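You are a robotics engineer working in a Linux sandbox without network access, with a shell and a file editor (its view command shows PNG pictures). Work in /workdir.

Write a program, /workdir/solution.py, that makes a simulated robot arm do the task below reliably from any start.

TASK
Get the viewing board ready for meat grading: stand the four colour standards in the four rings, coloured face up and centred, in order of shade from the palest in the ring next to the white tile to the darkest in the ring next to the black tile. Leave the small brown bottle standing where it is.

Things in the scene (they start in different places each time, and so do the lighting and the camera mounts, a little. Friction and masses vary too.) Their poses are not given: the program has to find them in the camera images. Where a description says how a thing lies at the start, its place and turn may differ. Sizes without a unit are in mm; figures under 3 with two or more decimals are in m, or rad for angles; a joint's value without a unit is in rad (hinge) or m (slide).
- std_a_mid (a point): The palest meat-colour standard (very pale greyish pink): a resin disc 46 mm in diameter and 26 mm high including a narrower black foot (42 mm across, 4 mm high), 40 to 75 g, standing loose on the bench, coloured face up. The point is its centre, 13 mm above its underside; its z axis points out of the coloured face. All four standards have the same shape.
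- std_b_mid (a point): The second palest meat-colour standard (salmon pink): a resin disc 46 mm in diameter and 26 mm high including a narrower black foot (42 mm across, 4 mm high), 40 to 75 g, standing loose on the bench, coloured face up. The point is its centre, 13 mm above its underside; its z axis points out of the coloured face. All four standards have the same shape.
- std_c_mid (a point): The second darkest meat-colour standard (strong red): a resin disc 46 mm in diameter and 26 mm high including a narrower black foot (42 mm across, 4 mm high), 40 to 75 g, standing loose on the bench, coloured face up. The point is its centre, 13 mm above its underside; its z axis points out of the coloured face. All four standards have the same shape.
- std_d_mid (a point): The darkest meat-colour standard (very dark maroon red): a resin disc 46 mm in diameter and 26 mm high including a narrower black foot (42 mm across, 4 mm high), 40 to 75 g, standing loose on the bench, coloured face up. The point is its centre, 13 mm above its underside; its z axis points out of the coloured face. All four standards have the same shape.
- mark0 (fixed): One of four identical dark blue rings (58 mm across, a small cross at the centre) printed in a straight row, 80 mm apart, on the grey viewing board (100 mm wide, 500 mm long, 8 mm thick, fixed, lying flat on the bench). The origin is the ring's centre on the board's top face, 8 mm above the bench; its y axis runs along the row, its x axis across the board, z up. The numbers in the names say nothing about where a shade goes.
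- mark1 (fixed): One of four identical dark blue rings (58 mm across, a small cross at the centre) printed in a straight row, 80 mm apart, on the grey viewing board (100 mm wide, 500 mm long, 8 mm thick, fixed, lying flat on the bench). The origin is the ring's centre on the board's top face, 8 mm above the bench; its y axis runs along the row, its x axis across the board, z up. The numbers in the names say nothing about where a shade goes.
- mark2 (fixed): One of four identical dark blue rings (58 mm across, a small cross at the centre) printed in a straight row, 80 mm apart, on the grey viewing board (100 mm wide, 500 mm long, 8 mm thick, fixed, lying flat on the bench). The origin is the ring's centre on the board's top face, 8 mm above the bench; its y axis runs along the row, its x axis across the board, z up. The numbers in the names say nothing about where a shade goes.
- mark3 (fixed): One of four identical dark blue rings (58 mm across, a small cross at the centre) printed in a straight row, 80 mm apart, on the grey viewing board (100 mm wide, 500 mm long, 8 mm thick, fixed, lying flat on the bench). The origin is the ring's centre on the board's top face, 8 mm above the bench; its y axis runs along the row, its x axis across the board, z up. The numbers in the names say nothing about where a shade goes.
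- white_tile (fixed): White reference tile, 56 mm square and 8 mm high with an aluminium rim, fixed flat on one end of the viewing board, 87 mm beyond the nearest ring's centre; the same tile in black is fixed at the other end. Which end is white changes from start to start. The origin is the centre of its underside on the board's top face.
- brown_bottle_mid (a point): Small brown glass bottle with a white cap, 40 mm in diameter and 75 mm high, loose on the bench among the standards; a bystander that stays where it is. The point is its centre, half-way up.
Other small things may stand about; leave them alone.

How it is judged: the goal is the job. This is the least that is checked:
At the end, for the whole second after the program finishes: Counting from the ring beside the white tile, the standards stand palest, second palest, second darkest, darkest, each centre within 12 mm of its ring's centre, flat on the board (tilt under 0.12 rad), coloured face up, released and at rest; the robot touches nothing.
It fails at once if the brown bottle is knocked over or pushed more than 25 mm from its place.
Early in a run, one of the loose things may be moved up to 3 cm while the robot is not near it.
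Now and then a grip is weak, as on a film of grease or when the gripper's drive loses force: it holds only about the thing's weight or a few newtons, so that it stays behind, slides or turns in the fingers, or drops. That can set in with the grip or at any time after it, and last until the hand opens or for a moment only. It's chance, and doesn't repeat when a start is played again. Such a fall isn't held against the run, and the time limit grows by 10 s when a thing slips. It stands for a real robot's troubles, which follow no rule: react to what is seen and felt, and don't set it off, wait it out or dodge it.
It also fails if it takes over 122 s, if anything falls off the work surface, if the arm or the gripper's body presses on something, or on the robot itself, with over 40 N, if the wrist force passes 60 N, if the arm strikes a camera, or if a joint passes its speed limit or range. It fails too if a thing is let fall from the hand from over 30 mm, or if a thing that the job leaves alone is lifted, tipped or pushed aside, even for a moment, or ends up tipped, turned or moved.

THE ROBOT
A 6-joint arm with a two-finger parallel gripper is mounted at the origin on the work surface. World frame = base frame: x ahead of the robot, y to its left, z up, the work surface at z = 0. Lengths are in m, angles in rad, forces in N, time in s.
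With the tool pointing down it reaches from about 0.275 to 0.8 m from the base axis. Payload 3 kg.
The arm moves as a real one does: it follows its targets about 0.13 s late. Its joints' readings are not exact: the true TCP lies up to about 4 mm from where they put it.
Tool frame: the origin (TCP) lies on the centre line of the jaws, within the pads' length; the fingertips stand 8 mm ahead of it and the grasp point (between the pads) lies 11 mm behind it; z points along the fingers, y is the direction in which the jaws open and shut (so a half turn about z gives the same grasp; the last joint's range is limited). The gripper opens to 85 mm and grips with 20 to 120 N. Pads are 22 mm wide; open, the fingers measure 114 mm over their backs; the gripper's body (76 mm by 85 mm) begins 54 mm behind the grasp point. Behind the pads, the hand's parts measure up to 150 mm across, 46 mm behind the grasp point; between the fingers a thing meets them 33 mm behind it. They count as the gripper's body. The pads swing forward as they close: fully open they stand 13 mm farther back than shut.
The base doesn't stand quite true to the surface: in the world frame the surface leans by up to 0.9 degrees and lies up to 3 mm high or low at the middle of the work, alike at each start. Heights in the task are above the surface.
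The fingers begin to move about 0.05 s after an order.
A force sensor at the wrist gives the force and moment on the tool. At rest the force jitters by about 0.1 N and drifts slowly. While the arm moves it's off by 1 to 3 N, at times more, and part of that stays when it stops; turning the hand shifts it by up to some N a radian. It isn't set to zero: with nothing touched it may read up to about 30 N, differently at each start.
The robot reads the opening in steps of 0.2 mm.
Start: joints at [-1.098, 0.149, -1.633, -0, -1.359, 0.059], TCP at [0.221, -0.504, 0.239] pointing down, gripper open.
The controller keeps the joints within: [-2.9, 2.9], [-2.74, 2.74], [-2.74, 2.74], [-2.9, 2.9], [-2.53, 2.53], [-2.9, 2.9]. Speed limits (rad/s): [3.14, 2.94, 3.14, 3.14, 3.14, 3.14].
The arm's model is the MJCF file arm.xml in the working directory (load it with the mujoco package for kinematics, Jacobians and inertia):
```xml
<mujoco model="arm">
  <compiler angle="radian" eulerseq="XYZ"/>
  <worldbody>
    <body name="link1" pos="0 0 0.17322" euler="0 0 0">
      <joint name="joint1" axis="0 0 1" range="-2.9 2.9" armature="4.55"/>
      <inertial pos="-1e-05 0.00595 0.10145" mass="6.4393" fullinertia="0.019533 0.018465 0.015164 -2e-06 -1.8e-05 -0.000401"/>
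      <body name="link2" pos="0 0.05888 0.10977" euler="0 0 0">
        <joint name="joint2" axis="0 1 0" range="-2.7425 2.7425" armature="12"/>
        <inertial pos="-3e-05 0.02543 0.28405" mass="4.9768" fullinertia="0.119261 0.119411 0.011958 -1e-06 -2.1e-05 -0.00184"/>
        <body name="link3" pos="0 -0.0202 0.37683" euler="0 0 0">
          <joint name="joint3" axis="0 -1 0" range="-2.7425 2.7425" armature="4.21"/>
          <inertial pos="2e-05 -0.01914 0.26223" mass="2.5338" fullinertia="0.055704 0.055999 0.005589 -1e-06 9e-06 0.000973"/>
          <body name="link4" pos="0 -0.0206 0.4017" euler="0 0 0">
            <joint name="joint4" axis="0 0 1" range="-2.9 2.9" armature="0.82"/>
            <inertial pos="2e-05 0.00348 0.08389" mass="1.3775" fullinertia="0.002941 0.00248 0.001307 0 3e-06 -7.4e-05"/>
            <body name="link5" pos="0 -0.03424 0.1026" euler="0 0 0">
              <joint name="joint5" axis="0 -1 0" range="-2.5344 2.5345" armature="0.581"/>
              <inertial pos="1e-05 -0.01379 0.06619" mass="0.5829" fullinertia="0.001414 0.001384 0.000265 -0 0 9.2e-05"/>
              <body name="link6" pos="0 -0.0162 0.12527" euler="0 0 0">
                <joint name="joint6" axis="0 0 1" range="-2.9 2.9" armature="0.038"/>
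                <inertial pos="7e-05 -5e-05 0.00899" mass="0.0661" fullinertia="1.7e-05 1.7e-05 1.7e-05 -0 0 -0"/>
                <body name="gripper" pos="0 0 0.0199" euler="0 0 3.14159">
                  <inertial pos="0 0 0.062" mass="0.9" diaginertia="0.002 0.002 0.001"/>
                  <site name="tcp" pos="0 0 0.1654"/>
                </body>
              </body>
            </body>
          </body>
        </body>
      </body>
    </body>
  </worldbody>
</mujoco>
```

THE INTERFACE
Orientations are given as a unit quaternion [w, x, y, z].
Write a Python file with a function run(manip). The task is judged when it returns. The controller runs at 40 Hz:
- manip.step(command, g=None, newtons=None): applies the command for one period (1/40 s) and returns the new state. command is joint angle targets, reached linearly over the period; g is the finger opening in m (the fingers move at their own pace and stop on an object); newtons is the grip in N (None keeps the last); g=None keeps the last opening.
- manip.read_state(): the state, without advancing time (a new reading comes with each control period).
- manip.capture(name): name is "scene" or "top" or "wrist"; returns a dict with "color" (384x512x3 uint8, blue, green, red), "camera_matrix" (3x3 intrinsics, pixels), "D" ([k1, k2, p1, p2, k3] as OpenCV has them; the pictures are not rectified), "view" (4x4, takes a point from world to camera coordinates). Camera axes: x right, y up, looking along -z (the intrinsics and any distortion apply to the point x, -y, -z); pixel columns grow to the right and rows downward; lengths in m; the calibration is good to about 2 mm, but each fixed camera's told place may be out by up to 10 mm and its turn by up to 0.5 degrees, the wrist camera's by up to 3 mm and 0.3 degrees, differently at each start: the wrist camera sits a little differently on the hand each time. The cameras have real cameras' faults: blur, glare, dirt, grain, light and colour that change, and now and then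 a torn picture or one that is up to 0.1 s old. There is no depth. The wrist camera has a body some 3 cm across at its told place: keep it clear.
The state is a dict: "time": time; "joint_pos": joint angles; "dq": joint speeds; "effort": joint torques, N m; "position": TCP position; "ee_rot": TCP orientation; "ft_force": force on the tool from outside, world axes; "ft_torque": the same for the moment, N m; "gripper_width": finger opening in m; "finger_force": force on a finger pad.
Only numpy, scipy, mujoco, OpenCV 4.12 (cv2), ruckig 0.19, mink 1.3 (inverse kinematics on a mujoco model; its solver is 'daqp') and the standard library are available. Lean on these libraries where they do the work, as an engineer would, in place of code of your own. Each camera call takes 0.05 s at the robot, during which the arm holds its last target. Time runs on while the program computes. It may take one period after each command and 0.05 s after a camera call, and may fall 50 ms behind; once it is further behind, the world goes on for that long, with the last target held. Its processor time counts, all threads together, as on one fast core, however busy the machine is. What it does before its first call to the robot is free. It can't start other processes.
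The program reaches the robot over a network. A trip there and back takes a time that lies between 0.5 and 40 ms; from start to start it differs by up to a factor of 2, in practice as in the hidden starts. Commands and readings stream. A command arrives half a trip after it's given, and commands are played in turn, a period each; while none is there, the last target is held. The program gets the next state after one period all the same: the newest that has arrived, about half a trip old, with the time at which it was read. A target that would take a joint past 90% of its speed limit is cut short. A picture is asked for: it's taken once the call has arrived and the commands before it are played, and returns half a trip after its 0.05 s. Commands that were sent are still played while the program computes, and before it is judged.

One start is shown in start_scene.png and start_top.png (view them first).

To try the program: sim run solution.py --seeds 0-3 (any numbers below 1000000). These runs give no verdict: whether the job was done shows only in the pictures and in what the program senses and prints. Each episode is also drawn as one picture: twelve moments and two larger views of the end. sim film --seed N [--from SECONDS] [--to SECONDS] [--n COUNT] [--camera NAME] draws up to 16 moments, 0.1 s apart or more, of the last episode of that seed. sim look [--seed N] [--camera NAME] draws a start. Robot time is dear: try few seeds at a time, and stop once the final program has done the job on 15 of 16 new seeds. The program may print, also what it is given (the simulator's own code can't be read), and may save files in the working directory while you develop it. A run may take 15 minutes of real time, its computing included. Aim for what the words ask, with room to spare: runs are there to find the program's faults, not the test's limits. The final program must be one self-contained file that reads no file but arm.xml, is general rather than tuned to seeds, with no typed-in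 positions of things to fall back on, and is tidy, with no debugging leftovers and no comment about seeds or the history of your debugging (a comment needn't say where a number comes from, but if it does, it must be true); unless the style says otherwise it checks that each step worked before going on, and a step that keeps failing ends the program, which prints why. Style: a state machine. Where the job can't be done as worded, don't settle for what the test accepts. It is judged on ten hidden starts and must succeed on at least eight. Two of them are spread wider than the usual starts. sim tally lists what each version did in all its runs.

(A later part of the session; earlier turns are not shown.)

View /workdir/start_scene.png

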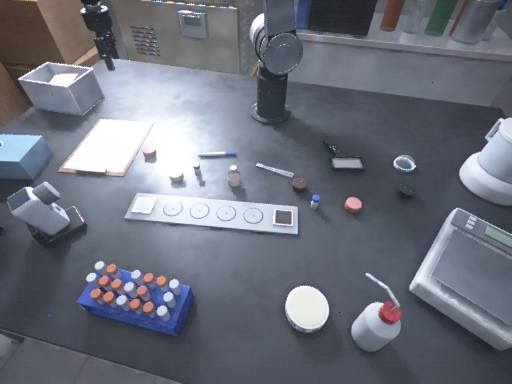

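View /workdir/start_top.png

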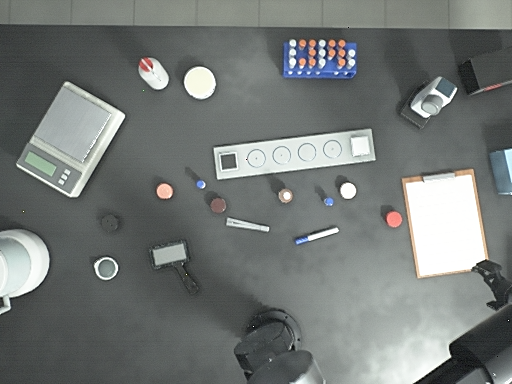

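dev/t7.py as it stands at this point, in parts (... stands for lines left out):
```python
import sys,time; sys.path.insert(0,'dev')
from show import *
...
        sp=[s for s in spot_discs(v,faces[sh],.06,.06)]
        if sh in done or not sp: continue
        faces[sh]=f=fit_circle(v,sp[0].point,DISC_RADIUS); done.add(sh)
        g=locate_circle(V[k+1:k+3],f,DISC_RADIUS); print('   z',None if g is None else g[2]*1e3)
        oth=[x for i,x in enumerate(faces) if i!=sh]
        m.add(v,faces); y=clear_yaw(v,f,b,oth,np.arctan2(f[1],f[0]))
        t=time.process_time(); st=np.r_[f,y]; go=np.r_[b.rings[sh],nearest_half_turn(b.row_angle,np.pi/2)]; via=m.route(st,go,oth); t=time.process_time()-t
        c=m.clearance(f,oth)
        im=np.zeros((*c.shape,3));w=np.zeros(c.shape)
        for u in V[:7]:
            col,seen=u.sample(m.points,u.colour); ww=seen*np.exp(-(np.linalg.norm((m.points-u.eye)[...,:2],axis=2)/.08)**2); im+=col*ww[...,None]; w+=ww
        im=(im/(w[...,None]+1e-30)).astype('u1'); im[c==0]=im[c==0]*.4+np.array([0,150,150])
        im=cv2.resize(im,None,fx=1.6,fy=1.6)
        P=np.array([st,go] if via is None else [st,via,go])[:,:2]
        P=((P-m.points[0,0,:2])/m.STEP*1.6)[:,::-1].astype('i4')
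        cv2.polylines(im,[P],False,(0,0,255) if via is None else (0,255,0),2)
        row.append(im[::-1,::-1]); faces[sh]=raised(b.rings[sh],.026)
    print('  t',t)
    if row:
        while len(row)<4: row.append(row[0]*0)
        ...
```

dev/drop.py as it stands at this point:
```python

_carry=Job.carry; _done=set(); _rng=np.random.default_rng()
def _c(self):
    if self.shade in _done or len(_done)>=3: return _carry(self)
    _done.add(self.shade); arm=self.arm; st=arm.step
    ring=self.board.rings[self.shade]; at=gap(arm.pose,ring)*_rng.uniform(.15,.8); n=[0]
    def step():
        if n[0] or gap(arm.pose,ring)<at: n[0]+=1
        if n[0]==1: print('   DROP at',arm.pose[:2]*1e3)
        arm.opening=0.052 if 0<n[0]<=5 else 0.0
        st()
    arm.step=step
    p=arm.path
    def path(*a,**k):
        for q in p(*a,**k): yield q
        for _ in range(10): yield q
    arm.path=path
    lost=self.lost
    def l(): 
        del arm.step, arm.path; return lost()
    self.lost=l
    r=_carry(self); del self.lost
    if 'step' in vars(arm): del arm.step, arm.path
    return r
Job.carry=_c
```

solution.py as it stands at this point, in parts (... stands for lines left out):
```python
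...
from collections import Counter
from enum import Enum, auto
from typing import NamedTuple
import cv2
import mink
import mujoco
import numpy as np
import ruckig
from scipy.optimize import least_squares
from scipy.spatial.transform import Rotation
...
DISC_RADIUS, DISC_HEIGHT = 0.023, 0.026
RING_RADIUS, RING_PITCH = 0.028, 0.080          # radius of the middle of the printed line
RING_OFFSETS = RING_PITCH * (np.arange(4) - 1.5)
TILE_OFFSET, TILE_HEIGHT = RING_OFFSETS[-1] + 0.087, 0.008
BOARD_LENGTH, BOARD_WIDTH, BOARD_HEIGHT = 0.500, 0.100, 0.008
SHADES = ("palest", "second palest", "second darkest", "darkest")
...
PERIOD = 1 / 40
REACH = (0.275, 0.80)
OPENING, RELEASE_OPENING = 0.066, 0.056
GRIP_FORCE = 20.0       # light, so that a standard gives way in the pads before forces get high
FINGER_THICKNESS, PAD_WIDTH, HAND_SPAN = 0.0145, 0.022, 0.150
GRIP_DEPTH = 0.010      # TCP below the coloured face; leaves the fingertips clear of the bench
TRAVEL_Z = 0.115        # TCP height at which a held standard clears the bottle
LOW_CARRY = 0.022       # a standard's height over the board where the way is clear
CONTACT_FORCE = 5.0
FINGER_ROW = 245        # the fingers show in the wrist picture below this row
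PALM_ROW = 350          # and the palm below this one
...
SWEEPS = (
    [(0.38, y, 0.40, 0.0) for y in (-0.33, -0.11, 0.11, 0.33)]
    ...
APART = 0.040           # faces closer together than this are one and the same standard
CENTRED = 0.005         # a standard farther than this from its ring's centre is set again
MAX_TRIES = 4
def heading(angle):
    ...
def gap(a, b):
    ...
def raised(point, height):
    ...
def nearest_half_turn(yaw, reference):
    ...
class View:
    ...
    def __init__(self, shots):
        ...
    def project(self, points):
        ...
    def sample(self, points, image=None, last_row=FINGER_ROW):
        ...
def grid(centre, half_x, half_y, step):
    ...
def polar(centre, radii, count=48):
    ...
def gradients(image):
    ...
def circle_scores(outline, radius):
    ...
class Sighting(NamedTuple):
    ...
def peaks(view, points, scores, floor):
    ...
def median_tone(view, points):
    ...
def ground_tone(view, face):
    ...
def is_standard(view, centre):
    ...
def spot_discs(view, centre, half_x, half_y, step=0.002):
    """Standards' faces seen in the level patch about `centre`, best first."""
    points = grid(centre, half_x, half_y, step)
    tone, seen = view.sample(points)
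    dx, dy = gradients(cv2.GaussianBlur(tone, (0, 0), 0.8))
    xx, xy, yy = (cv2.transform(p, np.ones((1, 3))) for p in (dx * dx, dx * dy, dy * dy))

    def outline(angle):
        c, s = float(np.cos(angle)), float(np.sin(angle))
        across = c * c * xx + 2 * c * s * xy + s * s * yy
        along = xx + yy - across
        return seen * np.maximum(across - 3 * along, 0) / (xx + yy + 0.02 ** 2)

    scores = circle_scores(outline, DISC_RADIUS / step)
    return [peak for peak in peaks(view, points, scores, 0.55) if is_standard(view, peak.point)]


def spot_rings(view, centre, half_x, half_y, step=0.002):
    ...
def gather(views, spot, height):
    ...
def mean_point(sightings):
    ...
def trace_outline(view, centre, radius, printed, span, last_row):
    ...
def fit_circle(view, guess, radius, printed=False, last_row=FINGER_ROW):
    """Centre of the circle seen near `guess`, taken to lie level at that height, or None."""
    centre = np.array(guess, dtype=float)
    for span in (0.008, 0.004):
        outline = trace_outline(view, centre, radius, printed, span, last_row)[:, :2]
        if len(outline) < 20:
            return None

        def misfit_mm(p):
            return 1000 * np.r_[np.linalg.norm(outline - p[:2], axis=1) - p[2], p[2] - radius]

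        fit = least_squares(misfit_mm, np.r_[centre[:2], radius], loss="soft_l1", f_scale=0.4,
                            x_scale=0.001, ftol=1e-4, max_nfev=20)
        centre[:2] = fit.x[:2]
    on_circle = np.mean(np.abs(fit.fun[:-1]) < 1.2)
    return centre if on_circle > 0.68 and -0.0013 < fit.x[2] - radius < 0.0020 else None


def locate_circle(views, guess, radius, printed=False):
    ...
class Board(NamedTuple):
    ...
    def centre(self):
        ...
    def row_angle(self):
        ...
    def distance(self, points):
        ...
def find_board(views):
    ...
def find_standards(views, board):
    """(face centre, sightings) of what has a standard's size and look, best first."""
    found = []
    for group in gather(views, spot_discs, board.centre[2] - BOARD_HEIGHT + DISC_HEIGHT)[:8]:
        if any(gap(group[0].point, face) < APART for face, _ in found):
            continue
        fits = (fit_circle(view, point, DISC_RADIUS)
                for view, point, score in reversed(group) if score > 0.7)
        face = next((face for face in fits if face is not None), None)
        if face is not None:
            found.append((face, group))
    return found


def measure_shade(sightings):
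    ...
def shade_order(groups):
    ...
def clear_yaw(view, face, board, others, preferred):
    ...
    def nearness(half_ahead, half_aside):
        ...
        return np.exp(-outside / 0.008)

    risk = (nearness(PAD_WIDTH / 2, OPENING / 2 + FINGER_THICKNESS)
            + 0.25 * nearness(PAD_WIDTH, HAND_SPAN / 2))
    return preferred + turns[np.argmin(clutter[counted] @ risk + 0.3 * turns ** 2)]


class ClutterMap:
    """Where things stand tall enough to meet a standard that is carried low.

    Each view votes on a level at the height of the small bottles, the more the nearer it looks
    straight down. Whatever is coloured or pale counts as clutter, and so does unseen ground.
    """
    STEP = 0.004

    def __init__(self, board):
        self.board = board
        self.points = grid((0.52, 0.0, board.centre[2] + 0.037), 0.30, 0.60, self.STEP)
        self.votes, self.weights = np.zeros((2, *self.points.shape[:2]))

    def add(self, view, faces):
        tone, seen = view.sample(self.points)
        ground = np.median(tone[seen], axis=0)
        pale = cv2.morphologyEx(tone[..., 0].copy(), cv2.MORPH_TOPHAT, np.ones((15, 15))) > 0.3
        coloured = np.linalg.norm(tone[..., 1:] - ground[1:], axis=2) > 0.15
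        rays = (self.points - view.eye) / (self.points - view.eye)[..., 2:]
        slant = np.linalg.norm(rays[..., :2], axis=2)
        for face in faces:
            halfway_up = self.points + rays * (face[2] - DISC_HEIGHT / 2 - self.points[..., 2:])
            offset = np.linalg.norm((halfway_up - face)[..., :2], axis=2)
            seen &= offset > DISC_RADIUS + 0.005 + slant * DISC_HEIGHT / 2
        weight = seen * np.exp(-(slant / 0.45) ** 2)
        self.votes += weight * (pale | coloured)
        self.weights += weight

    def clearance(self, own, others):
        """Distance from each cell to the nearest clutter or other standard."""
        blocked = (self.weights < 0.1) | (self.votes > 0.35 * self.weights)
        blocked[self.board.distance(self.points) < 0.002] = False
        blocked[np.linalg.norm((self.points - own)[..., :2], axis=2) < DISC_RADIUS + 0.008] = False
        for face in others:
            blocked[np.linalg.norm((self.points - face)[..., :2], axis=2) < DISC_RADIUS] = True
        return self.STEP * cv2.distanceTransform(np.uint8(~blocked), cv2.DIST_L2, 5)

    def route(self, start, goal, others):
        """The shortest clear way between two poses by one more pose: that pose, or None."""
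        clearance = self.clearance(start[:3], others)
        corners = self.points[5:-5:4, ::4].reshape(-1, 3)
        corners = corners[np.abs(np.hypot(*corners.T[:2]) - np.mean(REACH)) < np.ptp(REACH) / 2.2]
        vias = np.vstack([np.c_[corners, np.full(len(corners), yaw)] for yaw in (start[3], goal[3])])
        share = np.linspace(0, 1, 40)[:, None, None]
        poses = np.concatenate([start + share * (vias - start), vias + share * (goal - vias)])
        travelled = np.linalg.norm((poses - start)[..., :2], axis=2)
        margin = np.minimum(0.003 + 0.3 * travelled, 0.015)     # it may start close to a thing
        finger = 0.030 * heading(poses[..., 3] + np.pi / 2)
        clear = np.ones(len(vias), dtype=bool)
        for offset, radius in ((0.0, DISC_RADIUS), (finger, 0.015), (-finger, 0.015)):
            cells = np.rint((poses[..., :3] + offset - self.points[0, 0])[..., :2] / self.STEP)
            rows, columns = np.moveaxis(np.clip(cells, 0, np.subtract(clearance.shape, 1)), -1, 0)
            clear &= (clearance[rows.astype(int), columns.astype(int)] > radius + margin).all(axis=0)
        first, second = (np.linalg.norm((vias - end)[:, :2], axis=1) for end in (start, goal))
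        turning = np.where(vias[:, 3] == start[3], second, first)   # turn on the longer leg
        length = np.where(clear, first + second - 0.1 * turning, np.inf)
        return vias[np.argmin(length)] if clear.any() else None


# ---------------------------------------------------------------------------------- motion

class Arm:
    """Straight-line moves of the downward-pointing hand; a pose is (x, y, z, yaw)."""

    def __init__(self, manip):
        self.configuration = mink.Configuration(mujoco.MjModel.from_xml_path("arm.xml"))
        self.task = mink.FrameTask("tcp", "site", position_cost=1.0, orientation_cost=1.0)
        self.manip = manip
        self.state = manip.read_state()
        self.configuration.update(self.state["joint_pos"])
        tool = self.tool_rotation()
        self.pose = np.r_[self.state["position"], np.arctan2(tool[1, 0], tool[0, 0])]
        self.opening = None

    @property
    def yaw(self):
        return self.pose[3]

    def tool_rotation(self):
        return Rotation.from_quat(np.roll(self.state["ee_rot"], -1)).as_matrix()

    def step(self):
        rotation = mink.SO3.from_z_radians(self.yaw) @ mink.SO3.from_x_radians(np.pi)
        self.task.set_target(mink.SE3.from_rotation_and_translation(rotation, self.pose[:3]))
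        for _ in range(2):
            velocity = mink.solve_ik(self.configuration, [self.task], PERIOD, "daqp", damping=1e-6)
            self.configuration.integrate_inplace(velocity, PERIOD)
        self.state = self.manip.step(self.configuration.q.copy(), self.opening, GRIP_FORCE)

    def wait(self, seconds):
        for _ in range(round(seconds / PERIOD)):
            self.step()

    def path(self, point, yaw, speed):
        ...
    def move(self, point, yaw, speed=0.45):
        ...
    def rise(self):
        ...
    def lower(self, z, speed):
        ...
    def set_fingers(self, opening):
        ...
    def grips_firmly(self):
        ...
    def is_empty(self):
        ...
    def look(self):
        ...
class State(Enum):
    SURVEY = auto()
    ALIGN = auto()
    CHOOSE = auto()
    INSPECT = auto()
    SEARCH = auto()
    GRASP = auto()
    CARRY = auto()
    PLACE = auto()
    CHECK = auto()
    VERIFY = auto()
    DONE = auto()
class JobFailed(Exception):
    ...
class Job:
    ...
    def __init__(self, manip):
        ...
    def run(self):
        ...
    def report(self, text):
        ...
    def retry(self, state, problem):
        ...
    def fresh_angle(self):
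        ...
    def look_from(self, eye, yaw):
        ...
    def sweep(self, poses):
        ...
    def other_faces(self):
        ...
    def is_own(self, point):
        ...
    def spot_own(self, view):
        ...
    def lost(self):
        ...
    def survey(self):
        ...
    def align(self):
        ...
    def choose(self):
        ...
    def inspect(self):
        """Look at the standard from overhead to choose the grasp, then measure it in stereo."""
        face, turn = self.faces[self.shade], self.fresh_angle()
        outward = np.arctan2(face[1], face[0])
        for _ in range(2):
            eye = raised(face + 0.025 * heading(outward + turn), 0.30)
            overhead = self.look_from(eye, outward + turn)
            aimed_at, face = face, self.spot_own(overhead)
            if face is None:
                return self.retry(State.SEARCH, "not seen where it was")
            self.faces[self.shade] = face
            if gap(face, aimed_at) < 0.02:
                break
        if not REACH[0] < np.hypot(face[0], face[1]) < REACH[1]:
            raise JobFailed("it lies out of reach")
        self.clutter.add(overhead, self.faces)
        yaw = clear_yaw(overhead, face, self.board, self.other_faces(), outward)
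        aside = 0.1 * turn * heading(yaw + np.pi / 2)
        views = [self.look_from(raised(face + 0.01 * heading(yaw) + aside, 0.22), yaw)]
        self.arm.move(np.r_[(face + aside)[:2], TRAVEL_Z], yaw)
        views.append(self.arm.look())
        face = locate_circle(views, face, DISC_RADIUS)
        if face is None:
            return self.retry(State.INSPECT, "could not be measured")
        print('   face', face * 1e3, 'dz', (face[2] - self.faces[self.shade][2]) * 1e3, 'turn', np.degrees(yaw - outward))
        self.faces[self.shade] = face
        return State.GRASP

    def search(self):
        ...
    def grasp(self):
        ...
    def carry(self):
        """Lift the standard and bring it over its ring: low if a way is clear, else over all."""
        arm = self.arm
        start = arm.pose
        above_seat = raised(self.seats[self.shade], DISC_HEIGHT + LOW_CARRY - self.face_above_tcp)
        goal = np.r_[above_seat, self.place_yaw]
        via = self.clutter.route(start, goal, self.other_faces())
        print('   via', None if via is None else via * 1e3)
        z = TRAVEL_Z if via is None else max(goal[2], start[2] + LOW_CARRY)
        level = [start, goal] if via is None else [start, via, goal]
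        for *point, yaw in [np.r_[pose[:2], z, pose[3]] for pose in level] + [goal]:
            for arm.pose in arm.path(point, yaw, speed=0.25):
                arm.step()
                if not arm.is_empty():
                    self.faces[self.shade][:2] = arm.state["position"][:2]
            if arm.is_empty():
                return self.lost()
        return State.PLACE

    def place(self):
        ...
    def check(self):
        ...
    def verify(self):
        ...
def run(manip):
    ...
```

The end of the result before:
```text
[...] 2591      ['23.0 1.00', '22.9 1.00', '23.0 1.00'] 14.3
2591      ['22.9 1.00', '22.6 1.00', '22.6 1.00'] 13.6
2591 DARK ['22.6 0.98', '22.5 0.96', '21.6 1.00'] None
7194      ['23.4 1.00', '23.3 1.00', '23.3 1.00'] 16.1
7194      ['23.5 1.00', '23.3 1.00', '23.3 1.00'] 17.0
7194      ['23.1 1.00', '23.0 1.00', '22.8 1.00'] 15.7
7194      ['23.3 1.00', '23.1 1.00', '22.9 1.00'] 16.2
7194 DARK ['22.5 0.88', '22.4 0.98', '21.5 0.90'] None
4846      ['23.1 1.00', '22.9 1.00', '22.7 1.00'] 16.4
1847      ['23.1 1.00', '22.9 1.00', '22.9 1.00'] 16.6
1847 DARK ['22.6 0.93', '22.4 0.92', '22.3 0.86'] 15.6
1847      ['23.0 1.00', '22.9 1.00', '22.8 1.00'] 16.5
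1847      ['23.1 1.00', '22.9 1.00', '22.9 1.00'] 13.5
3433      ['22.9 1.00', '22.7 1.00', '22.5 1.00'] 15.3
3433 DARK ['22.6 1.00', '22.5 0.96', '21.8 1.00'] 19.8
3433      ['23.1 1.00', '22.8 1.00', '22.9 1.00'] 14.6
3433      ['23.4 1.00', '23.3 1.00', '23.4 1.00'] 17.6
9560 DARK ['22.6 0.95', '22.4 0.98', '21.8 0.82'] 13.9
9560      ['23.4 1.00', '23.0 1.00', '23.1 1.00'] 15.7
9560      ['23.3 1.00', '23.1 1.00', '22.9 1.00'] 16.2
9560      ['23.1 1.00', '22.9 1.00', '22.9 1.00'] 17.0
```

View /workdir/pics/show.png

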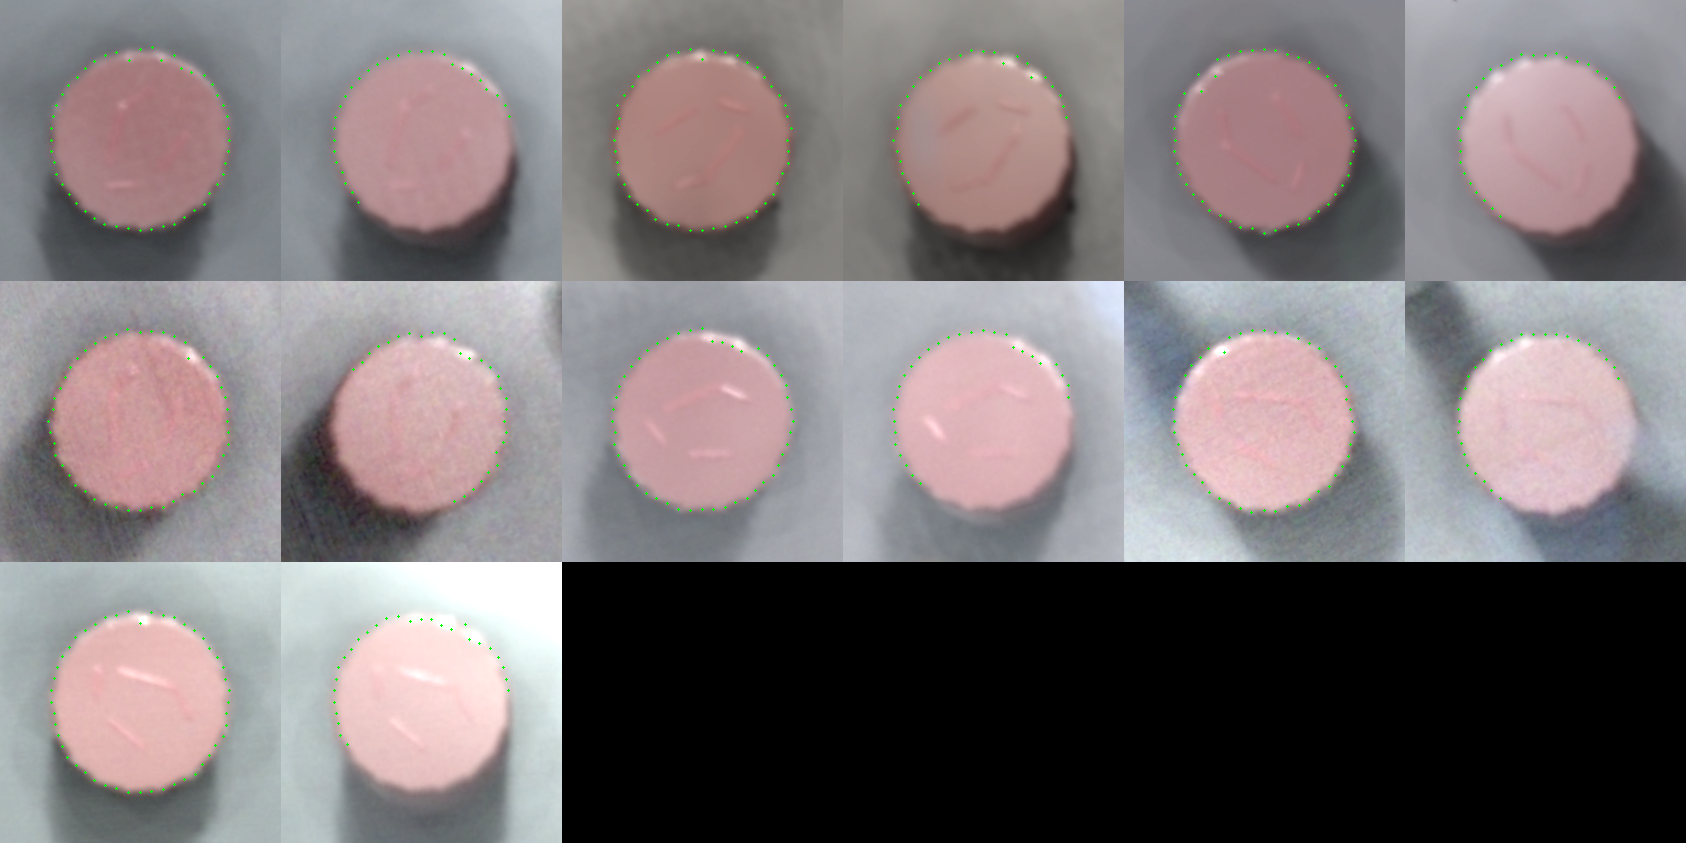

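```bash
cd /workdir; python - <<'E'
s=open('solution.py').read()
def rep(a,b):
    global s
    assert s.count(a)==1,(s.count(a),a)
    s=s.replace(a,b)
def between(a,b,new):
    global s
    i=s.index(a); j=s.index(b,i); s=s[:i]+new+s[j:]
rep("-0.0013 < fit.x[2] - radius < 0.0020","abs(fit.x[2] - radius) < 0.0023")
rep("peaks(view, points, scores, 0.55)","peaks(view, points, scores, 0.71)")
rep('''        fits = (fit_circle(view, point, DISC_RADIUS)
                for view, point, score in reversed(group) if score > 0.7)
''','''        fits = (fit_circle(view, point, DISC_RADIUS) for view, point, _ in reversed(group))
''')
between("class ClutterMap","# ---------------------------------------------------------------------------------- motion",'''class ClutterMap:
    """Where things stand tall enough to meet a standard that is carried low.

    Each view votes on a level at the height of the small bottles, the more the nearer it looks
    straight down. What is coloured or pale counts as clutter, unless it is the board or a
    standard; so does ground that has not been seen.
    """
    STEP = 0.004

    def __init__(self, board):
        self.board = board
        self.points = grid(raised((0.52, 0.0, board.centre[2]), 0.037), 0.30, 0.60, self.STEP)
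        self.votes, self.weights = np.zeros((2, *self.points.shape[:2]))

    def add(self, view, faces):
        tone, seen = view.sample(self.points)
        excess = tone - np.median(tone[seen], axis=0)
        spot = cv2.morphologyEx(tone[..., 0].copy(), cv2.MORPH_TOPHAT, np.ones((15, 15)))
        rays = (self.points - view.eye) / (self.points - view.eye)[..., 2:]
        slant = np.linalg.norm(rays[..., :2], axis=2)

        def behind(z):
            return self.points + rays * (z - self.points[..., 2:])

        off_board = self.board.distance(behind(self.board.centre[2])) > 0.006
        pale = (spot > 0.3) & (excess[..., 0] > 0.15) & off_board
        clutter = pale | (np.linalg.norm(excess[..., 1:], axis=2) > 0.15)
        for face in faces:
            offset = np.linalg.norm((behind(face[2] - DISC_HEIGHT / 2) - face)[..., :2], axis=2)
            clutter &= offset > DISC_RADIUS + 0.006 + slant * DISC_HEIGHT / 2
        clutter |= excess[..., 2] > 0.15                        # no standard is blue
        weight = seen * np.exp(-(slant / 0.45) ** 2)
        self.votes += weight * clutter
        self.weights += weight

    def clearances(self, others):
        """Distance from each cell to the nearest clutter, without and with the `others`."""
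        tall = (self.weights < 0.1) | (self.votes > 0.35 * self.weights)
        tall &= self.board.distance(self.points) > 0
        low = np.any([np.linalg.norm((self.points - face)[..., :2], axis=2) < DISC_RADIUS
                      for face in others], axis=0)
        return [self.STEP * cv2.distanceTransform(np.uint8(~blocked), cv2.DIST_L2, 5)
                for blocked in (tall, tall | low)]

    def route(self, start, goal, others):
        """The poses of a short, clear way from `start` to `goal`, or None.

        The way has one free corner, and may enter the row square from either side.
        """
        for_fingers, for_disc = self.clearances(others)

        def room(clearance, points):
            cells = np.rint((points - self.points[0, 0])[..., :2] / self.STEP).astype(int)
            cells = np.clip(cells, 0, np.subtract(clearance.shape, 1))
            return clearance[cells[..., 0], cells[..., 1]]

        def cost(a, b):
            poses = a + np.linspace(0, 1, 60)[:, None, None] * (b - a)
            centres, finger = poses[..., :3], 0.030 * heading(poses[..., 3] + np.pi / 2)
            spare = np.min([room(for_disc, centres) - DISC_RADIUS,
                            room(for_fingers, centres + finger) - 0.015,
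                            room(for_fingers, centres - finger) - 0.015], axis=0)
            travelled = np.linalg.norm((poses - start)[..., :2], axis=2)
            margin = np.minimum(0.002 + 0.3 * travelled, 0.014)     # it may start near a thing
            step = poses[-1] - poses[0]
            length = np.maximum(np.linalg.norm(step[:, :2], axis=1), 0.15 * np.abs(step[:, 3]))
            return np.where((spare > margin).all(axis=0), length, np.inf)

        corners = self.points[::5, ::5].reshape(-1, 3)
        radii = np.hypot(corners[:, 0], corners[:, 1])
        corners = corners[(radii > REACH[0] + 0.03) & (radii < REACH[1] - 0.03)
                          & (room(for_disc, corners) > DISC_RADIUS)]
        vias = np.vstack([np.c_[corners, np.full(len(corners), pose[3])] for pose in (start, goal)])
        first_leg = cost(start, vias)
        vias, first_leg = vias[np.isfinite(first_leg)], first_leg[np.isfinite(first_leg)]
        if not len(vias):
            return None
        across = np.r_[0.068 * heading(self.board.row_angle + np.pi / 2), 0.0]
        best_cost, best = np.inf, None
        for ending in ([goal], [goal + across, goal], [goal - across, goal]):
            total = first_leg + cost(vias, ending[0]) + 2 * cost(ending[0], goal)
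            if total.min() < best_cost and np.hypot(*ending[0][:2]) < REACH[1]:
                best_cost, best = total.min(), [start, vias[np.argmin(total)], *ending]
        return best


''')
rep('''        via = self.clutter.route(start, goal, self.other_faces())
        print('   via', None if via is None else via * 1e3)
        z = TRAVEL_Z if via is None else max(goal[2], start[2] + LOW_CARRY)
        level = [start, goal] if via is None else [start, via, goal]
        for *point, yaw in [np.r_[pose[:2], z, pose[3]] for pose in level] + [goal]:
''','''        route = self.clutter.route(start, goal, self.other_faces())
        print('   route', route and np.array(route)[:, :2].ravel() * 1e3)
        z = max(goal[2], start[2] + LOW_CARRY) if route else TRAVEL_Z
        level = [np.r_[pose[:2], z, pose[3]] for pose in route or (start, goal)]
        for *point, yaw in level + [goal]:
''')
rep('''        if face is None:
            return self.retry(State.INSPECT, "could not''','''        if face is None or not 0.006 < face[2] - self.board.centre[2] < DISC_HEIGHT + 0.010:
            return self.retry(State.INSPECT, "could not''')
open('solution.py','w').write(s)
t=open('dev/t7.py').read()
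t=t.replace("c=m.clearance(f,oth)","c=m.clearances(oth)[1]").replace("[st,go] if via is None else [st,via,go]","via or [st,go]")
open('dev/t7.py','w').write(t)
E
python dev/t7.py $(cat dev/tags) | grep -v " z [0-9]"
```

View /workdir/pics/show.png

```text
629785780168 [7.8 8.  8.1 8.3] 4
  t 0.11092827399999994
629758055902 [8.3 8.1 7.8 7.5] 4
  t 0.06433203200000026
630086222591 [6. 6. 6. 6.] 4
  t 0.09833970899999933
983700417194 [6.3 6.  5.8 5.6] 4
  t 0.11669692199999915
983764494846 [7.  7.5 7.9 8.3] 4
  t 0.08916258400000032
125379551847 [7.7 7.9 8.1 8.3] 4
  t 0.10373908000000043
124463363433 [9.2 9.  8.8 8.7] 4
  t 0.1068097640000012
124174339560 [5.7 6.3 6.8 7.3] 3
```

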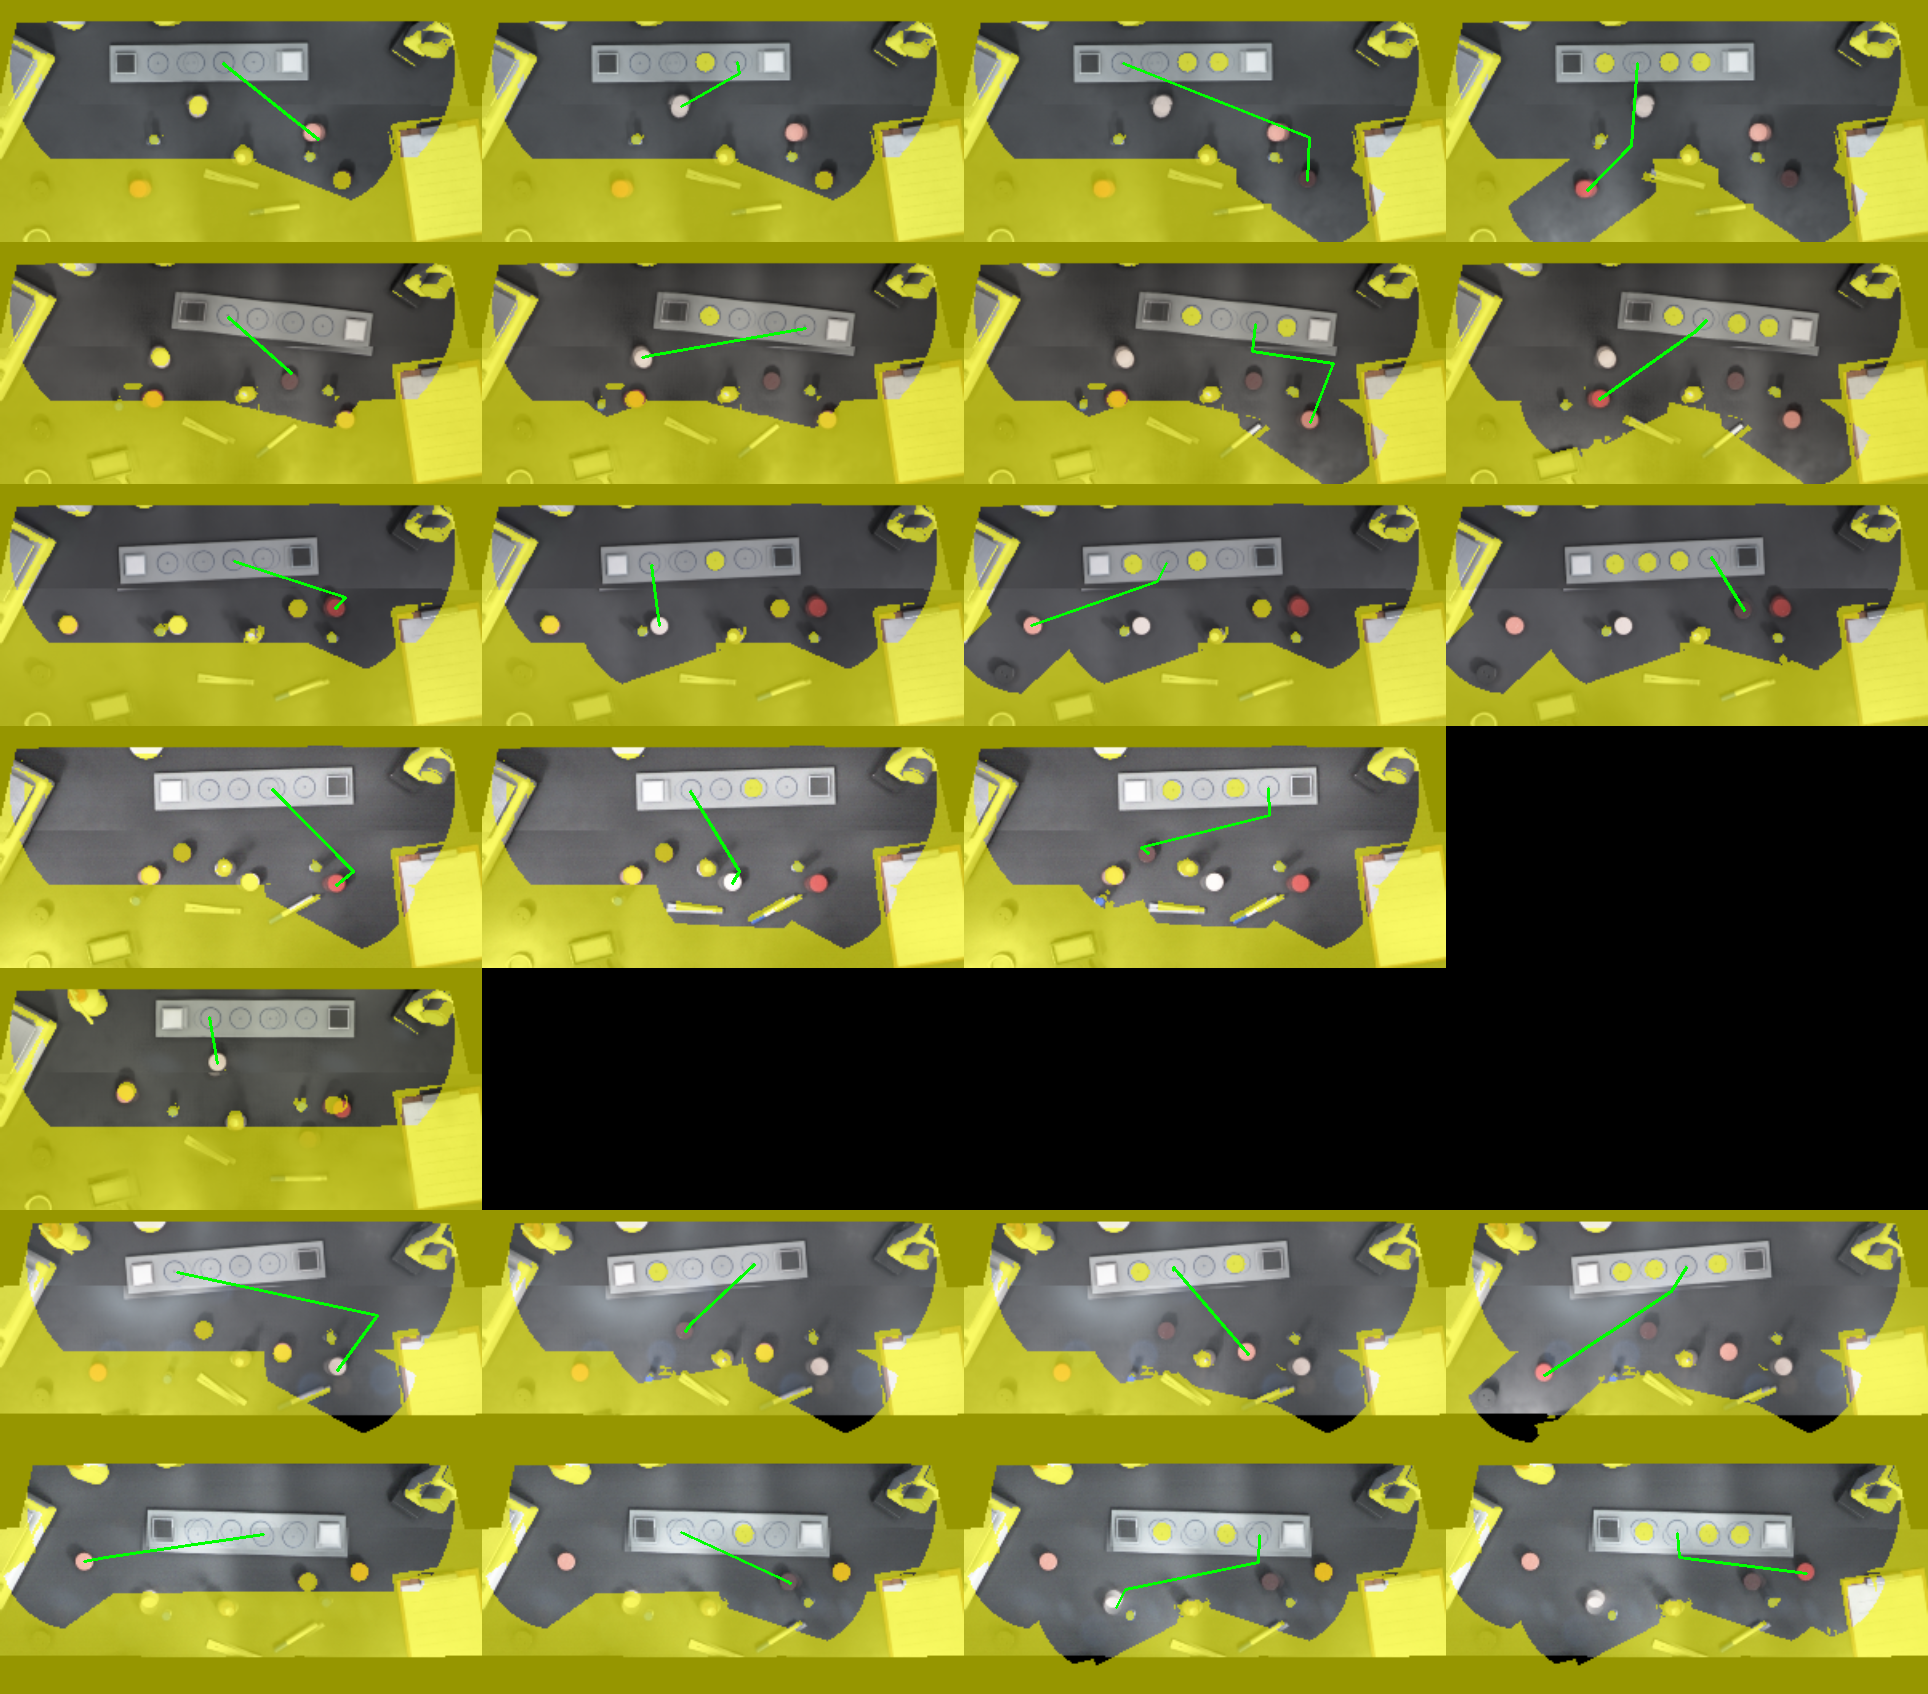

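```bash
cd /workdir; python - <<'E'
s=open('solution.py').read()
def rep(a,b):
    global s
    assert s.count(a)==1,(s.count(a),a)
    s=s.replace(a,b)
rep("0.3 * travelled, 0.014)","0.3 * travelled, 0.018)")
rep('''            return np.where((spare > margin).all(axis=0), length, np.inf)
''','''            tightness = np.exp(-spare / 0.015).mean(axis=0)
            return np.where((spare > margin).all(axis=0), length * (1 + 6 * tightness), np.inf)
''')
rep("+ 2 * cost(ending[0], goal)","+ cost(ending[0], goal) + 0.03 * len(ending)")
open('solution.py','w').write(s)
E
python dev/t7.py $(cat dev/tags) >/dev/null; sed -i 's/for _ in range(10): yield q/for _ in range(10 if 0<n[0]<12 else 0): yield q/' dev/drop.py
cat solution.py dev/rec.py dev/drop.py > dev/trial_drop.py; time sim run dev/trial_drop.py --seeds 30-32
```

View /workdir/pics/show.png

```text
seed 30: ran (114.73 s, 0.38 s of it while the program computed)
  peaks (forces smoothed over 0.04 s; joint_speed as a share of its limit): {'wrist_N': 17.53, 'joint_speed': 0.78}
  printed:
    tag 731776828995
       shifts [ 1.6 -1.5  0.   1.3 -1.6  0. ]
       face [430.5 -20.4  21.1] dz -2.7954149024213106 turn -80.0
       route [430.5 -20.4 480.  -80.  663.9  83.2]
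       DROP at [527.6 -37.8]
    [ 25.5 s] palest standard: slipped out of the fingers
       face [535.4 -28.9  22.6] dz 1.4457862298248685 turn -29.999999999999996
       route [535.4 -28.9 660.   80.  663.9  83.2]
       held None
       touch [-0.   0.1 -1.7] 21.62011206150055
    [ 40.2 s] palest standard: stands 0.8 mm from its ring's centre
       face [504.2 145.4  25.1] dz 1.189296075199065 turn -85.0
       route [ 504.2  145.4  520.   160.   671.4 -157.3]
       DROP at [577.7  39.2]
    [ 52.0 s] darkest standard: slipped out of the fingers
       face [579.4  52.2  24.5] dz -0.5961645297204964 turn 0.0
       route [ 579.4   52.2  660.  -160.   671.4 -157.3]
       held [ 0.8  1.2 10.1]
       touch [0.5 0.1 2.3] 22.115688621997833
    [ 67.0 s] darkest standard: stands 0.7 mm from its ring's centre
       face [ 427.2 -234.9   22.5] dz -1.3918665885460784 turn -65.0
       route [ 427.2 -234.9  520.  -300.   601.   -79.3  668.9  -77.2]
       DROP at [ 552.7 -210.9]
    [ 79.8 s] second darkest standard: slipped out of the fingers
       face [ 546.3 -221.1   22.3] dz -0.19571590141814407 turn -5.000000000000001
       route [ 546.3 -221.1  620.   -40.   668.9  -77.2]
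       held [ 1.5  0.3 10.1]
       touch [-0.3  0.2 -1.6] 21.647081673145294
    [ 96.0 s] second darkest standard: stands 0.9 mm from its ring's centre
       face [446.7 226.9  21. ] dz -2.9242073875206596 turn -50.0
       route [446.7 226.9 620.    0.  666.4   3. ]
       held [-1.8  1.5 10.1]
       touch [ 0.  -0.4 -0.9] 21.700918078422546
    [111.1 s] second palest standard: stands 0.7 mm from its ring's centre
       final [ 0.9 -0.9 26. ]
       final [ 2.7 -2.4 26. ]
       final [-0.7  0.4 26. ]
       final [-0.4 -1.  26. ]
       shades [289.   14.9 286.   29.9 280.9  93.3 231.   29.2]
    [113.0 s] done: the four standards stand in their rings, in order of shade
seed 31: ran (107.82 s, 0.46 s of it while the program computed)
  peaks (forces smoothed over 0.04 s; joint_speed as a share of its limit): {'wrist_N': 12.3, 'joint_speed': 0.73}
  printed:
    tag 732322047865
       shifts [3.2 6.9 0.  2.9 6.9 0. ]
       face [584.5  61.2  23.6] dz -2.040374867848697 turn -5.0
       route [584.5  61.2 580.   60.  702.8  87.4]
       DROP at [639.1  73.2]
    [ 23.5 s] palest standard: slipped out of the fingers
       face [632.2  67.6  25.3] dz 1.6489791182113938 turn -5.0
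       route [632.2  67.6 680.   80.  702.8  87.4]
       held [ 3.7 -0.3 10.2]
       touch [0.4 0.3 0. ] 22.736724615097046
    [ 38.8 s] palest standard: stands 2.9 mm from its ring's centre
       face [513.1 288.5  22.8] dz -2.8823087444341775 turn -20.0
       route None
       DROP at [644.5  89.5]
    [ 48.3 s] second palest standard: slipped out of the fingers
       face [625.1  92.2  24.1] dz 1.315873078422989 turn -5.0
       route [625.1  92.2 560.   40.  702.3   7.3]
       held [ 2.3  1.6 10.1]
       touch [ 0.1 -0.2 -0.6] 21.42562508583069
    [ 64.0 s] second palest standard: stands 1.2 mm from its ring's centre
       face [ 476.8 -232.2   24.7] dz -1.019544879360998 turn -35.0
       route None
    [ 72.6 s] second darkest standard: slipped out of the fingers
       face [ 468.5 -234.4   24.9] dz 0.1917476819116755 turn -39.99999999999999
       route None
       held [ 3.2  1.6 10.1]
       touch [-0.1 -0.3 -0.7] 21.678589582443237
    [ 88.3 s] second darkest standard: stands 1.3 mm from its ring's centre
       face [ 391.5 -170.6   24.7] dz -0.9805437149028318 turn 20.0
       route [ 391.5 -170.6  400.   -80.   701.3 -152.8]
       held [ 3.3  0.8 10. ]
       touch [ 0.1  0.1 -0.5] 21.709218621253967
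    [104.2 s] darkest standard: stands 1.1 mm from its ring's centre
       final [ 1.2  2.6 26. ]
       final [ 2.6 -0.9 26. ]
       final [ 1.2 -0.1 26. ]
       final [ 0.8  1.  26. ]
       shades [285.3  13.6 281.1  52.1 267.1  78.4 212.7  35.2]
    [106.1 s] done: the four standards stand in their rings, in order of shade
seed 32: ran (114.4 s, 0.42 s of it while the program computed)
  peaks (forces smoothed over 0.04 s; joint_speed as a share of its limit): {'wrist_N': 17.65, 'joint_speed': 0.64}
  printed:
    tag 732045031114
       shifts [0.7 0.  0.  0.8 0.2 0. ]
       face [464.5 145.2  23.6] dz -2.5390173326603724 turn 30.000000000000004
       route [464.5 145.2 560.  100.  646.4  69.6]
       DROP at [574.6  94.9]
    [ 23.4 s] second darkest standard: slipped out of the fingers
       face [569.3 105.3  24.6] dz 1.0015716320374255 turn -10.0
       route [569.3 105.3 560.  100.  646.4  69.6]
       held [ 1.1  1.  10.1]
       touch [-0.3  0.1 -1.2] 21.692437827587128
    [ 38.8 s] second darkest standard: stands 0.5 mm from its ring's centre
       face [ 393.9 -246.5   24.3] dz -1.8853457272585625 turn -80.0
       route [ 393.9 -246.5  520.  -300.   637.4  -90.3]
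       DROP at [ 611.9 -135.9]
    [ 52.9 s] palest standard: slipped out of the fingers
       face [ 609.1 -129.    40.4] dz 16.133107866022314 turn 0.0
       route [ 609.1 -129.   640.  -100.   637.4  -90.3]
       held None
       touch [0.2 0.4 6.2] 21.160723865032196
    [ 67.4 s] palest standard: stands 2.2 mm from its ring's centre
       face [ 415.6 -352.6   24.9] dz -1.2814929728488385 turn -45.0
       route [ 415.6 -352.6  540.  -300.   583.1  153.4  651.   149.5]
       DROP at [563.4 -54.1]
    [ 80.0 s] darkest standard: slipped out of the fingers
       face [551.2 -33.1  26.3] dz 1.4788456326483777 turn -5.0
       route [551.2 -33.1 580.  180.  651.  149.5]
       held [ 0.3  1.4 10.1]
       touch [-0.1 -0.3 -0.9] 21.62365436553955
    [ 95.6 s] darkest standard: stands 1.5 mm from its ring's centre
       face [343.1 417.   21.3] dz -4.871953587400182 turn -19.999999999999996
       route [343.1 417.  460.  120.  641.9 -10.4]
       held [ 0.6  0.3 10.1]
       touch [-0.3 -0.2 -1. ] 21.799010038375854
    [110.8 s] second palest standard: stands 0.3 mm from its ring's centre
       final [ 1.2  1.3 26. ]
       final [-0.  0. 26.]
       final [ 0.3 -0.5 26. ]
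       final [ 2.6 -2.2 26. ]
       shades [289.7  10.9 285.3  46.2 274.2 102.4 208.3  33.4]
    [112.7 s] done: the four standards stand in their rings, in order of shade
seed 30 drawn, picture: /workdir/pics/film_31_30.png
seed 31 drawn, picture: /workdir/pics/film_31_31.png
seed 32 drawn, picture: /workdir/pics/film_31_32.png
3 run

real	5m31.530s
user	0m0.077s
sys	0m0.017s
```

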